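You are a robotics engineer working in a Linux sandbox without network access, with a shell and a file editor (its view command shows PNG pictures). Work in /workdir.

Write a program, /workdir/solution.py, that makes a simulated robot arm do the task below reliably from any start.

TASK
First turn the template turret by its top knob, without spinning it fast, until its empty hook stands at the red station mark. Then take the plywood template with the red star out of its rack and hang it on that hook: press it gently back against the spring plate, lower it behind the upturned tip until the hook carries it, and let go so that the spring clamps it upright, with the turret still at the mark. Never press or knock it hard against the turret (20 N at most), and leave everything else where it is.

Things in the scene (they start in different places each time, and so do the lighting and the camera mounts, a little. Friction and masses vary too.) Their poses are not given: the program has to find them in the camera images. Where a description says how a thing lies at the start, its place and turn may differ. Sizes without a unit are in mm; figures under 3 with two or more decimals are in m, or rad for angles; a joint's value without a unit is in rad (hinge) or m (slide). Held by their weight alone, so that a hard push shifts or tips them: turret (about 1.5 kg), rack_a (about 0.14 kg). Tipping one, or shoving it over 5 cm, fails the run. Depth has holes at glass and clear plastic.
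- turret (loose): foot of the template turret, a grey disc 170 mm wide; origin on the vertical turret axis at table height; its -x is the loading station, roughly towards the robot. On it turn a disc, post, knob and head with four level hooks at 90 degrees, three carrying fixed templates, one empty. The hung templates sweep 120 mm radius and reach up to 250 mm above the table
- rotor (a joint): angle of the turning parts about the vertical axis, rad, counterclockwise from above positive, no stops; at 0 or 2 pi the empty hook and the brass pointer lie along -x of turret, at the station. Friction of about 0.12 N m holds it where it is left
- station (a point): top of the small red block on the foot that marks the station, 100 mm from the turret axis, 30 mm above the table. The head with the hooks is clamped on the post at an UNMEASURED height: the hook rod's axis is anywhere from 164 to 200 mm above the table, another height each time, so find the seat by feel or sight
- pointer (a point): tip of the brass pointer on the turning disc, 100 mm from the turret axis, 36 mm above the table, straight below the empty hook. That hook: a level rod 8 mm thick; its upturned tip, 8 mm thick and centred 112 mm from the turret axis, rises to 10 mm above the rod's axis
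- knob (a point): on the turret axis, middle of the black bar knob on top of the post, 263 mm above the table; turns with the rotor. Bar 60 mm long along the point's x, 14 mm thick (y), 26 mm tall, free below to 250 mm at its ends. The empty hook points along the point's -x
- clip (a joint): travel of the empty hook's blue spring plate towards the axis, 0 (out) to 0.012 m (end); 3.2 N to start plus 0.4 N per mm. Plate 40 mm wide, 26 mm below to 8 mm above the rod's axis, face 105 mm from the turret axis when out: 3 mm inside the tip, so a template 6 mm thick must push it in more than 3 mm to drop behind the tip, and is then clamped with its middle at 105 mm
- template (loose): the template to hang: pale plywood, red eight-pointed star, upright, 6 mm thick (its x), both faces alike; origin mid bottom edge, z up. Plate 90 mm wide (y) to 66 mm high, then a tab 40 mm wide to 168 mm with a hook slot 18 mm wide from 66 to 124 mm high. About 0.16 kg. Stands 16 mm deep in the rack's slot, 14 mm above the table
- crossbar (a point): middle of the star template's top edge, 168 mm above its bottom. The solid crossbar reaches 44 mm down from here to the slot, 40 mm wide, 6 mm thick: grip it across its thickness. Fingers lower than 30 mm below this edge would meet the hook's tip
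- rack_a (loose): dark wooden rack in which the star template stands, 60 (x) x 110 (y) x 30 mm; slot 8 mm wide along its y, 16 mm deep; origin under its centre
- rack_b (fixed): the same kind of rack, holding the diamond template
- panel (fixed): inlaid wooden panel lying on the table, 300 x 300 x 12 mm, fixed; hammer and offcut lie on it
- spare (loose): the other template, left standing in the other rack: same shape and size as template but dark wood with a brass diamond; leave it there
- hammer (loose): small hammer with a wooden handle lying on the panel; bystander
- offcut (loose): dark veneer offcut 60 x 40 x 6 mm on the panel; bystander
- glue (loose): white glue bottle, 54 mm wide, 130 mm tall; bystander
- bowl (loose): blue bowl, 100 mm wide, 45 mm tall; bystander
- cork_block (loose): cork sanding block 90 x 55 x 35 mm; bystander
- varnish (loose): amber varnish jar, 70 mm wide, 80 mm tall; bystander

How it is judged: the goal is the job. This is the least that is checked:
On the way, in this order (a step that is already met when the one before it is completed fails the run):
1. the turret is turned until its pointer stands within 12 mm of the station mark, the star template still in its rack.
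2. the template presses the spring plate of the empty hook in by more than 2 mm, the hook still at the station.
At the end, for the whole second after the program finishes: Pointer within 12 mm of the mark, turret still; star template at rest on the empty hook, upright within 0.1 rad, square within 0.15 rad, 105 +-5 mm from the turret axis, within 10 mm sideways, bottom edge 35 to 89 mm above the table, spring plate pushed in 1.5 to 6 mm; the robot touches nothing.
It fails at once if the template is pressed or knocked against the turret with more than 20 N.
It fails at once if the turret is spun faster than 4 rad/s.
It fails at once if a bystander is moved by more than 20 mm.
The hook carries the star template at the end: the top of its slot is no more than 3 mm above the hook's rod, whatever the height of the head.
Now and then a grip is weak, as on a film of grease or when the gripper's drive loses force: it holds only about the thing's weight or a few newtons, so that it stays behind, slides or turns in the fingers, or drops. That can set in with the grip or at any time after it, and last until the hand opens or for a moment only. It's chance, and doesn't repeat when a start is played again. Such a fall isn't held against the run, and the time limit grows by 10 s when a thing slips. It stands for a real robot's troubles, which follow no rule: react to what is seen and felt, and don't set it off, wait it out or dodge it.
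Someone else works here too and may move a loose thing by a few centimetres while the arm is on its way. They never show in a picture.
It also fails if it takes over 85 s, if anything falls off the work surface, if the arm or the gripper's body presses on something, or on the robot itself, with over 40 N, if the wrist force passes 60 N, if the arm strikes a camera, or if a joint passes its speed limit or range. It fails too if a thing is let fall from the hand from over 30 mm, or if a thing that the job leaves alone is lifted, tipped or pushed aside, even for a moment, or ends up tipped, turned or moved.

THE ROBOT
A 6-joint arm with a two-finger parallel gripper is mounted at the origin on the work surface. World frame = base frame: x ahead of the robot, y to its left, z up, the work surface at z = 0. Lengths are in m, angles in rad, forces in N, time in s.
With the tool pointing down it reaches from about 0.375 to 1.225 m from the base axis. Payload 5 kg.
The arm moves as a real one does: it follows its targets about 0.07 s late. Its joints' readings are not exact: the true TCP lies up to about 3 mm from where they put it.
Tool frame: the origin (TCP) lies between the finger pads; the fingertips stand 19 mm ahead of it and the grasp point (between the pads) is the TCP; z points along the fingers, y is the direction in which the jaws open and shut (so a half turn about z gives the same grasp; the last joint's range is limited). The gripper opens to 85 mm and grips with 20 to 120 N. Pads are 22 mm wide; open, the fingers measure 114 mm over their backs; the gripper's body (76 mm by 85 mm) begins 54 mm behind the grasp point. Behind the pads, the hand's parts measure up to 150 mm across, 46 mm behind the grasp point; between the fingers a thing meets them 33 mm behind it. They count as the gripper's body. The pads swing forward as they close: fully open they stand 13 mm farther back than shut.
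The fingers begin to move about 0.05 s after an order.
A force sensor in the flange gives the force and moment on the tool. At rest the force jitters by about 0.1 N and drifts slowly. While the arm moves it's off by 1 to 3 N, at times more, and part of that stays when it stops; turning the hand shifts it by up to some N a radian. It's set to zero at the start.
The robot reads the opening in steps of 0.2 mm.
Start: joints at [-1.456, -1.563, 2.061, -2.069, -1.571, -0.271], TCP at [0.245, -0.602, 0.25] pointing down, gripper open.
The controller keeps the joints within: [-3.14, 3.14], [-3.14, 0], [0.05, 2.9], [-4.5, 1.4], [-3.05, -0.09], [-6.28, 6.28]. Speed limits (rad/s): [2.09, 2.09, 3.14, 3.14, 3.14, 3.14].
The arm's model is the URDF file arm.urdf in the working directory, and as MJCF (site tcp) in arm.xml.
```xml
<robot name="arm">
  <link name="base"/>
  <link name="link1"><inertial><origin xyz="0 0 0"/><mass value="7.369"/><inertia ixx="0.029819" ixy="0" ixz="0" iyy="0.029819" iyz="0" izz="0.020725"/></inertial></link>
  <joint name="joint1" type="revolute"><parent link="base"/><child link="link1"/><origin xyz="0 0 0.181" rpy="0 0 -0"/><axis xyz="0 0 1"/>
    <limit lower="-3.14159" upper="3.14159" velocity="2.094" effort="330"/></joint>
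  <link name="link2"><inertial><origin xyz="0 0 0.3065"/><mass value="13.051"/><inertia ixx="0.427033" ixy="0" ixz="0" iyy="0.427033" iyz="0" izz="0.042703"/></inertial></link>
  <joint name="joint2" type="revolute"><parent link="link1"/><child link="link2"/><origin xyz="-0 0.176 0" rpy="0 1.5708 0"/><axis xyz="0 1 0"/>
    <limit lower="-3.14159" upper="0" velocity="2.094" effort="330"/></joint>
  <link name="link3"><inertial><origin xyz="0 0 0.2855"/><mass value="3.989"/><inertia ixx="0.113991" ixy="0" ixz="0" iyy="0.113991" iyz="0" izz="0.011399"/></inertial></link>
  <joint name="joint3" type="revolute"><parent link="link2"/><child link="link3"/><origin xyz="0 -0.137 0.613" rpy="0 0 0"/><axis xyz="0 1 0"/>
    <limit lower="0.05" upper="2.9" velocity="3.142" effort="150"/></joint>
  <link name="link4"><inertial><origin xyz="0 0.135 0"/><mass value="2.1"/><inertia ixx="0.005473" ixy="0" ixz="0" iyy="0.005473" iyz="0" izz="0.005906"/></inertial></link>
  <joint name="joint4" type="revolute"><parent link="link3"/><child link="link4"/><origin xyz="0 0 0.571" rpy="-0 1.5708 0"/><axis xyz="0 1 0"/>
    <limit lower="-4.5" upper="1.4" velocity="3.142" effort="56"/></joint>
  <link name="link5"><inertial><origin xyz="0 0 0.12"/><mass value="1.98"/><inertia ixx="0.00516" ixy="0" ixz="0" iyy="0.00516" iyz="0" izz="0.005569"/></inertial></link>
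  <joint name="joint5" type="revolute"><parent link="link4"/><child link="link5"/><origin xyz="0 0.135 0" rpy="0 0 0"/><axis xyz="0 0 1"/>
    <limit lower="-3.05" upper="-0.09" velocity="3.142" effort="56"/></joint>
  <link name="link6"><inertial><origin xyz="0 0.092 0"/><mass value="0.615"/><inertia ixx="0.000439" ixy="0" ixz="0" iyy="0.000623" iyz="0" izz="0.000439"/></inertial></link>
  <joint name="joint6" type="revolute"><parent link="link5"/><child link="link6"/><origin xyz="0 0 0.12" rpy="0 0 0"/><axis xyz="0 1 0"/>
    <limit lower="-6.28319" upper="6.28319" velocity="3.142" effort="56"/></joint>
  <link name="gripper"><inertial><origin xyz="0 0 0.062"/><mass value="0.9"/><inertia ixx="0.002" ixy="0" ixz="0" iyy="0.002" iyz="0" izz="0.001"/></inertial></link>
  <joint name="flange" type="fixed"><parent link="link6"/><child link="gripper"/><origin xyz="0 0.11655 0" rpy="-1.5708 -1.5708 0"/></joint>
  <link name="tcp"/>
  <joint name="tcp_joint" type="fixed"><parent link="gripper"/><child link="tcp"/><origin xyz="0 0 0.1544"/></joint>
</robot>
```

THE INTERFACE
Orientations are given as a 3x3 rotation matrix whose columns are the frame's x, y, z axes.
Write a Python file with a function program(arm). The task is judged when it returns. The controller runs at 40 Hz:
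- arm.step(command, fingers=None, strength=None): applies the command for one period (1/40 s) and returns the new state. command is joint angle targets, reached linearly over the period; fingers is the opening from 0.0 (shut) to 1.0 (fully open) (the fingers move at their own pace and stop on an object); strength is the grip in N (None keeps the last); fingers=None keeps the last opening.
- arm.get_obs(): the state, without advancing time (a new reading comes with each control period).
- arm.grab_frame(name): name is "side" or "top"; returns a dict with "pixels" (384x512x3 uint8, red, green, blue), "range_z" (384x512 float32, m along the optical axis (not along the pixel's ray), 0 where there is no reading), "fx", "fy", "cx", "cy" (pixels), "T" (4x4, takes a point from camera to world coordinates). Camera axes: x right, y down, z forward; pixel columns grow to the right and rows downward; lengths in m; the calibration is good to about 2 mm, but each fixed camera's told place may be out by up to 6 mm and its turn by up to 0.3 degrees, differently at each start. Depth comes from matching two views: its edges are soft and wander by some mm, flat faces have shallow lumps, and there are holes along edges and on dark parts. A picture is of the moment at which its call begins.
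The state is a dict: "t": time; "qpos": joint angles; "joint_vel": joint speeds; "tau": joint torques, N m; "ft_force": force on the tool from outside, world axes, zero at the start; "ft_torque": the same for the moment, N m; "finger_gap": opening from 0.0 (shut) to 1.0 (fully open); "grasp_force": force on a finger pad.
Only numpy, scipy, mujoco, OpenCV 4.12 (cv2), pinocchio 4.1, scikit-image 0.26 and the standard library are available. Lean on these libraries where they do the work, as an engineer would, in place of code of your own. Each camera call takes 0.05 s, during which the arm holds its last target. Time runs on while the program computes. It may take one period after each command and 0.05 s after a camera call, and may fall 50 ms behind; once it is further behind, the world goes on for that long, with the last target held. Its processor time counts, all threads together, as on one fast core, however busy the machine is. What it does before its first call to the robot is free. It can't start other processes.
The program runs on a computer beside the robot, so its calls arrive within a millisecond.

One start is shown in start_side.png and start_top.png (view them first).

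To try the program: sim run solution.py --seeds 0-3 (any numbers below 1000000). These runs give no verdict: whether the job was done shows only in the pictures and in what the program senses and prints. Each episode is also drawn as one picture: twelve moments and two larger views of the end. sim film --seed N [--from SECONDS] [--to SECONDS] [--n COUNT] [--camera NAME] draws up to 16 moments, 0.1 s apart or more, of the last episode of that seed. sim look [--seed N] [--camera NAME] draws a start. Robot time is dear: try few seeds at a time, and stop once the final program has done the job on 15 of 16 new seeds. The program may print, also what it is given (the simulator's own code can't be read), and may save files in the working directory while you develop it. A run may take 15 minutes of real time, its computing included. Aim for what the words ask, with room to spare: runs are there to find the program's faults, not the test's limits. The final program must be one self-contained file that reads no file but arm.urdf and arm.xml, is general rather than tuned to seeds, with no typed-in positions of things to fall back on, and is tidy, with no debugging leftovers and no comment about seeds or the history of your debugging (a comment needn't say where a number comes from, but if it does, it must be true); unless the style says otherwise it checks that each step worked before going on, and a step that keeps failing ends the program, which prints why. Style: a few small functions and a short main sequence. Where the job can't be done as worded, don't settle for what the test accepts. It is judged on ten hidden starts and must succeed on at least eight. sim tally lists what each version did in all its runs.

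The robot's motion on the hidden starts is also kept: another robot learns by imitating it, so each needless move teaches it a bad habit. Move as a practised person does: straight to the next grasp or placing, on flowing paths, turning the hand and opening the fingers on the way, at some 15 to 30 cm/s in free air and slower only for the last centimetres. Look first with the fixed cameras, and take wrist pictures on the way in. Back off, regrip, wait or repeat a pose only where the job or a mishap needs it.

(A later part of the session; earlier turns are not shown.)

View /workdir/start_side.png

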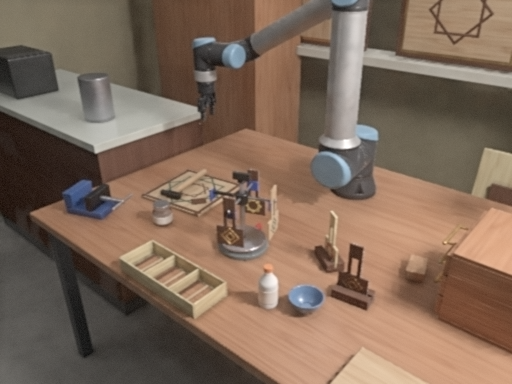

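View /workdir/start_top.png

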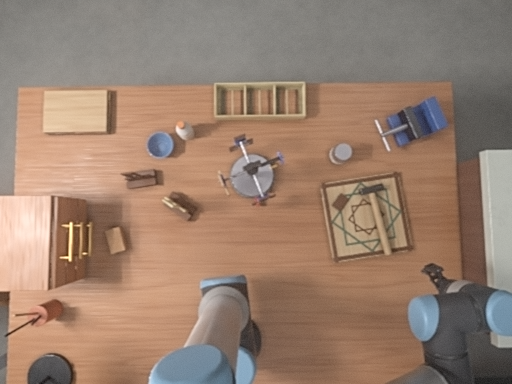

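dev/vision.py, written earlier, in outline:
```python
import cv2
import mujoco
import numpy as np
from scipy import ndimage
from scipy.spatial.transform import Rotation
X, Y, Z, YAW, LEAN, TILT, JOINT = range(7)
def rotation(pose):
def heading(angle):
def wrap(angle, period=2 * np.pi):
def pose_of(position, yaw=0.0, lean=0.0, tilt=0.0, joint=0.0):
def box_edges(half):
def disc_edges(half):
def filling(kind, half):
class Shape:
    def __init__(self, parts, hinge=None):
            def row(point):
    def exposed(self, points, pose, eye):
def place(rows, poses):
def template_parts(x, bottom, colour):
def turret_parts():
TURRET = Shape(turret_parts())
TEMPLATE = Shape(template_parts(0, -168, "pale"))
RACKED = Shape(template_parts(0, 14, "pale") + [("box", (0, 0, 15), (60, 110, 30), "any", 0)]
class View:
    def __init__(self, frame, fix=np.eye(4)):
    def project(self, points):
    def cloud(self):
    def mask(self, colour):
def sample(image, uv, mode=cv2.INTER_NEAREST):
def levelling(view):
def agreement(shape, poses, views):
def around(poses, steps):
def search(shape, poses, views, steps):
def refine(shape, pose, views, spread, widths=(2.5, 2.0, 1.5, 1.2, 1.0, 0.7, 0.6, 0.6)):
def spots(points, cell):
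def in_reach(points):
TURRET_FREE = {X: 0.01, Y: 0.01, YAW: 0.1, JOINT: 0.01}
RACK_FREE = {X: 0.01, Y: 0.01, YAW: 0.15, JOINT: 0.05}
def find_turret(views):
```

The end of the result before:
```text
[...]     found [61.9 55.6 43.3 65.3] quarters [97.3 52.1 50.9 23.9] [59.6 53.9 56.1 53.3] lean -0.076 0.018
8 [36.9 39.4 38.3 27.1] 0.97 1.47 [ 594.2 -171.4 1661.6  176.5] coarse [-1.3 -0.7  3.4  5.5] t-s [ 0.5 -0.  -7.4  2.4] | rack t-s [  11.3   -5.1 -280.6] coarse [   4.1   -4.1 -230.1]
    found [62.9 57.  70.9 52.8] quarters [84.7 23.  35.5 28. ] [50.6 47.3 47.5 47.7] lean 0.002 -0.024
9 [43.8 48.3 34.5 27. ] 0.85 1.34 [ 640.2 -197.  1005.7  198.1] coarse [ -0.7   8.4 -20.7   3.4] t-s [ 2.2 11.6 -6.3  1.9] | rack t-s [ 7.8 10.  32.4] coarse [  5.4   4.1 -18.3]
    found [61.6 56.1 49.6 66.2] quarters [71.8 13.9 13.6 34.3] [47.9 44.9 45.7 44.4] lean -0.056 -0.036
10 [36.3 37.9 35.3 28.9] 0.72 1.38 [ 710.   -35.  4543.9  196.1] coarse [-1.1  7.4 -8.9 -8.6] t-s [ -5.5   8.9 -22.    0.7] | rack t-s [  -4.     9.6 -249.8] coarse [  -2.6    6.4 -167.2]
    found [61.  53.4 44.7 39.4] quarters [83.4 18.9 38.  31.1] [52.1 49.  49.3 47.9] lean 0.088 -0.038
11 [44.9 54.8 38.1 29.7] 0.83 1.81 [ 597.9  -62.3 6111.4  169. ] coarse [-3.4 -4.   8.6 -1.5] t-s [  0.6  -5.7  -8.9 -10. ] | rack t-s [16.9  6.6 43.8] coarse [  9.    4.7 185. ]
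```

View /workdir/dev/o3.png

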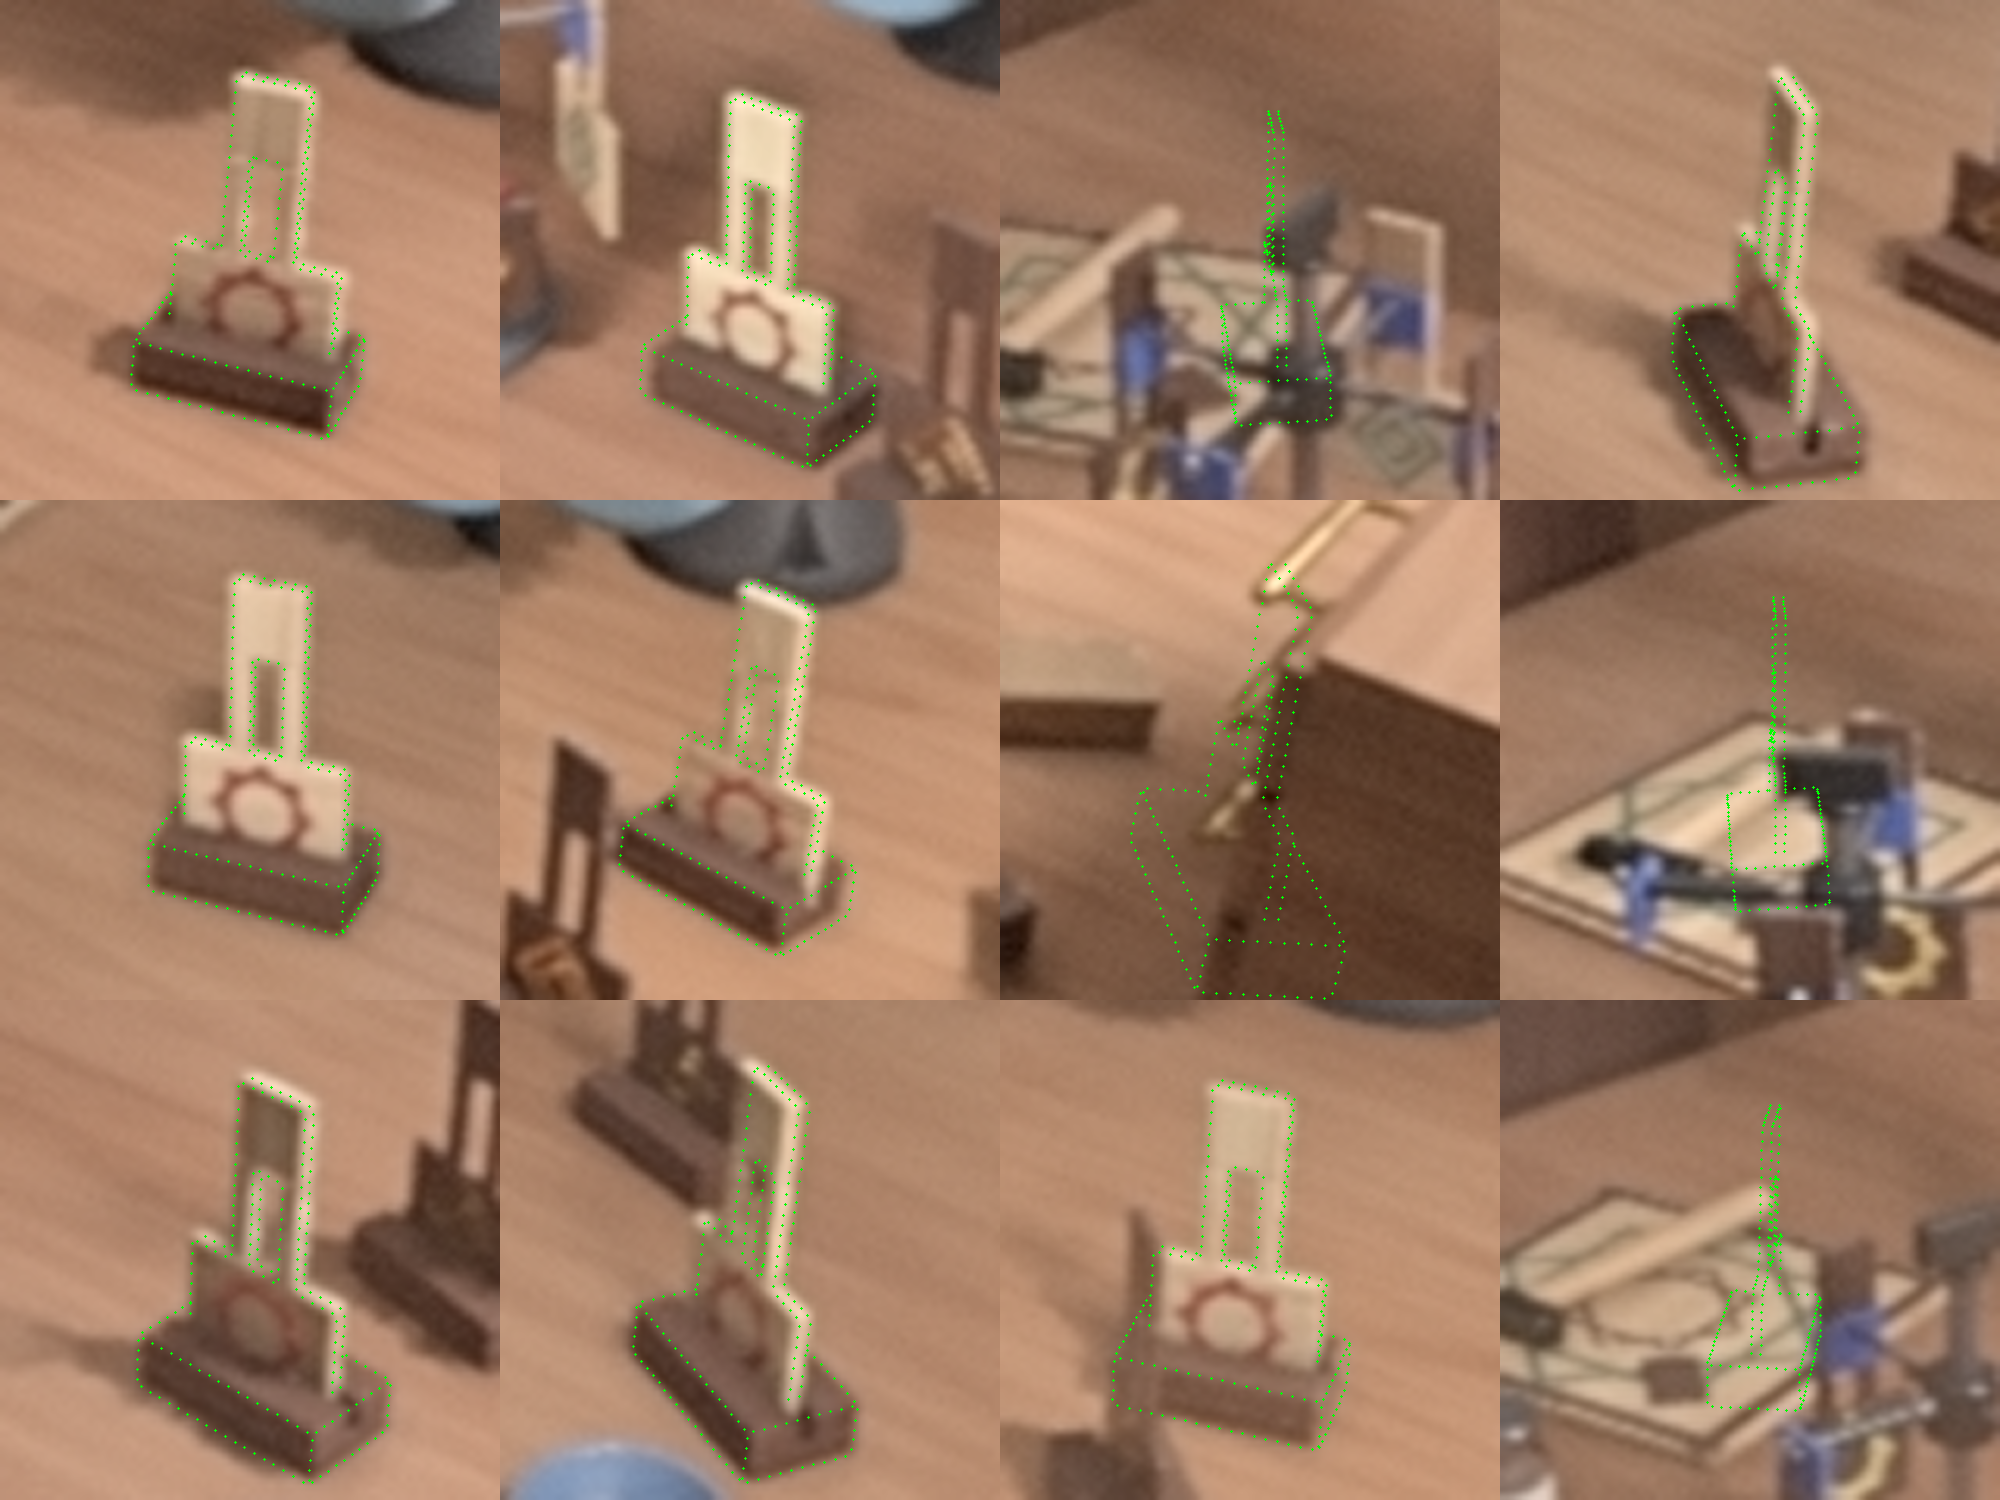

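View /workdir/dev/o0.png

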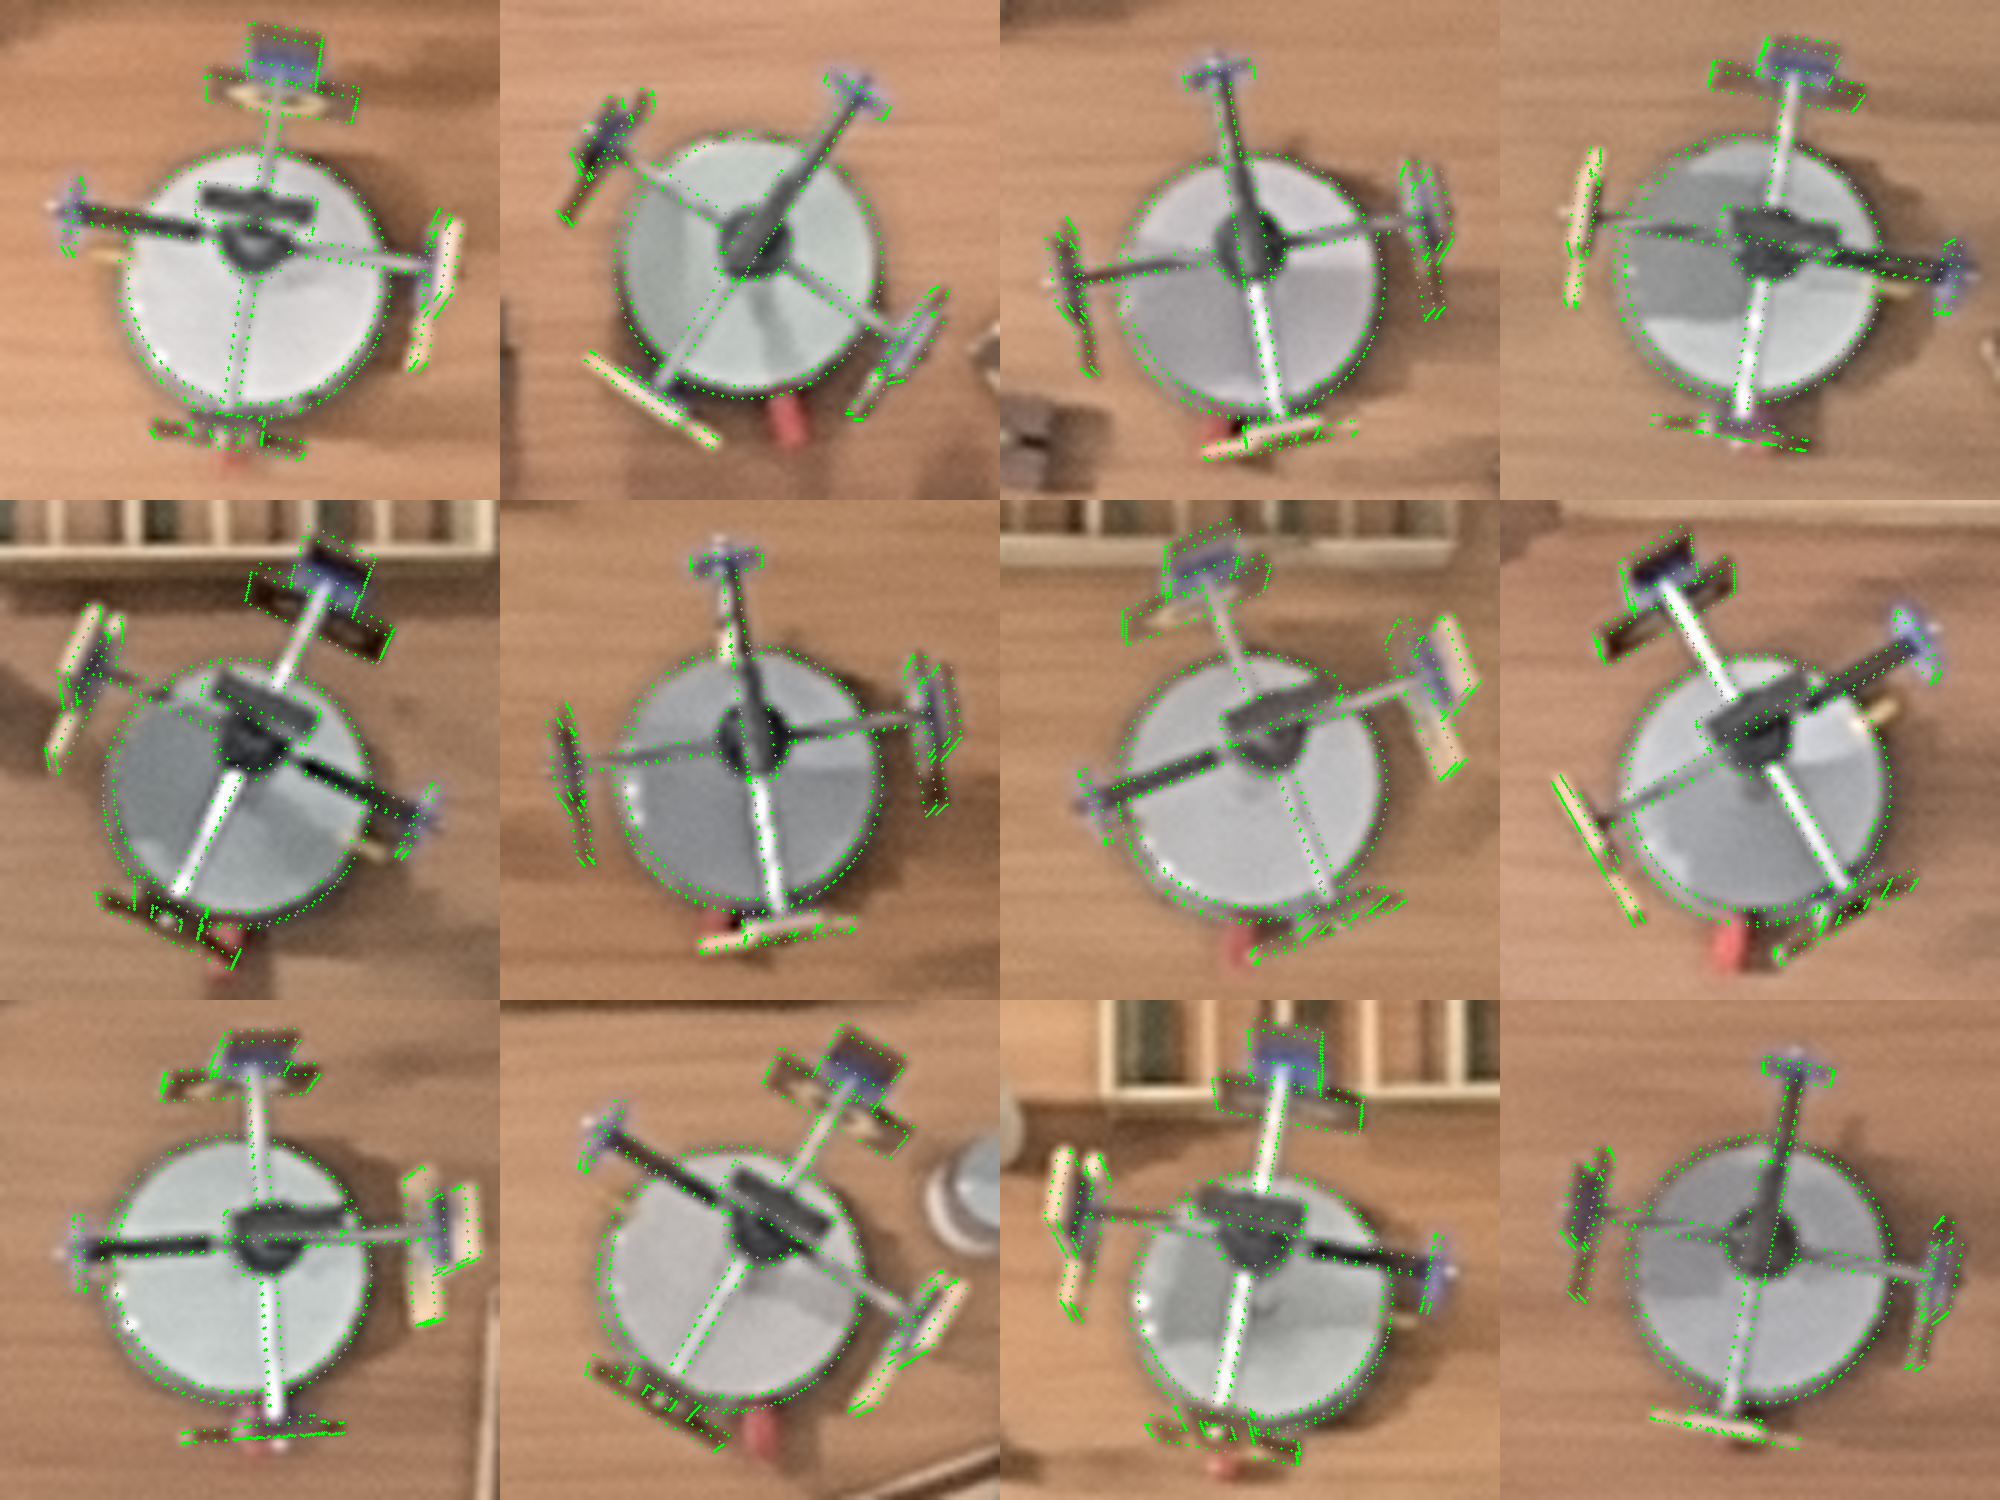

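```bash
cd /workdir; python - <<'E'
import sys,pickle;sys.path.insert(0,'dev')
from vision import *
t=[]
for s in range(12):
    f=pickle.load(open(f'dev/s{s}.pkl','rb'))[0]
    row=[]
    for n in('top','side'):
        v=View(f[n]);u,w=v.project(np.array([.53,.15,.08]))[0].astype(int);sl=np.s_[w-45:w+55,u-100:u+100]
        p=cv2.GaussianBlur(v.pixels,(0,0),.7)
        h=cv2.cvtColor(p.astype('f4')/255,cv2.COLOR_RGB2HSV)
        wood=np.median(h[sl][...,0])
        im=cv2.applyColorMap(np.clip((wrap(h[...,0]-wood,360))*6+90,0,255).astype('u1'),cv2.COLORMAP_TURBO)
        im[v.mask('red')]=255
        row.append(cv2.resize(im[sl],None,fx=2.5,fy=2.5,interpolation=0))
    t.append(np.vstack(row))
cv2.imwrite('dev/o2.png',np.vstack([np.hstack(t[i*4:i*4+4]) for i in range(3)]))
E
```

View /workdir/dev/o2.png

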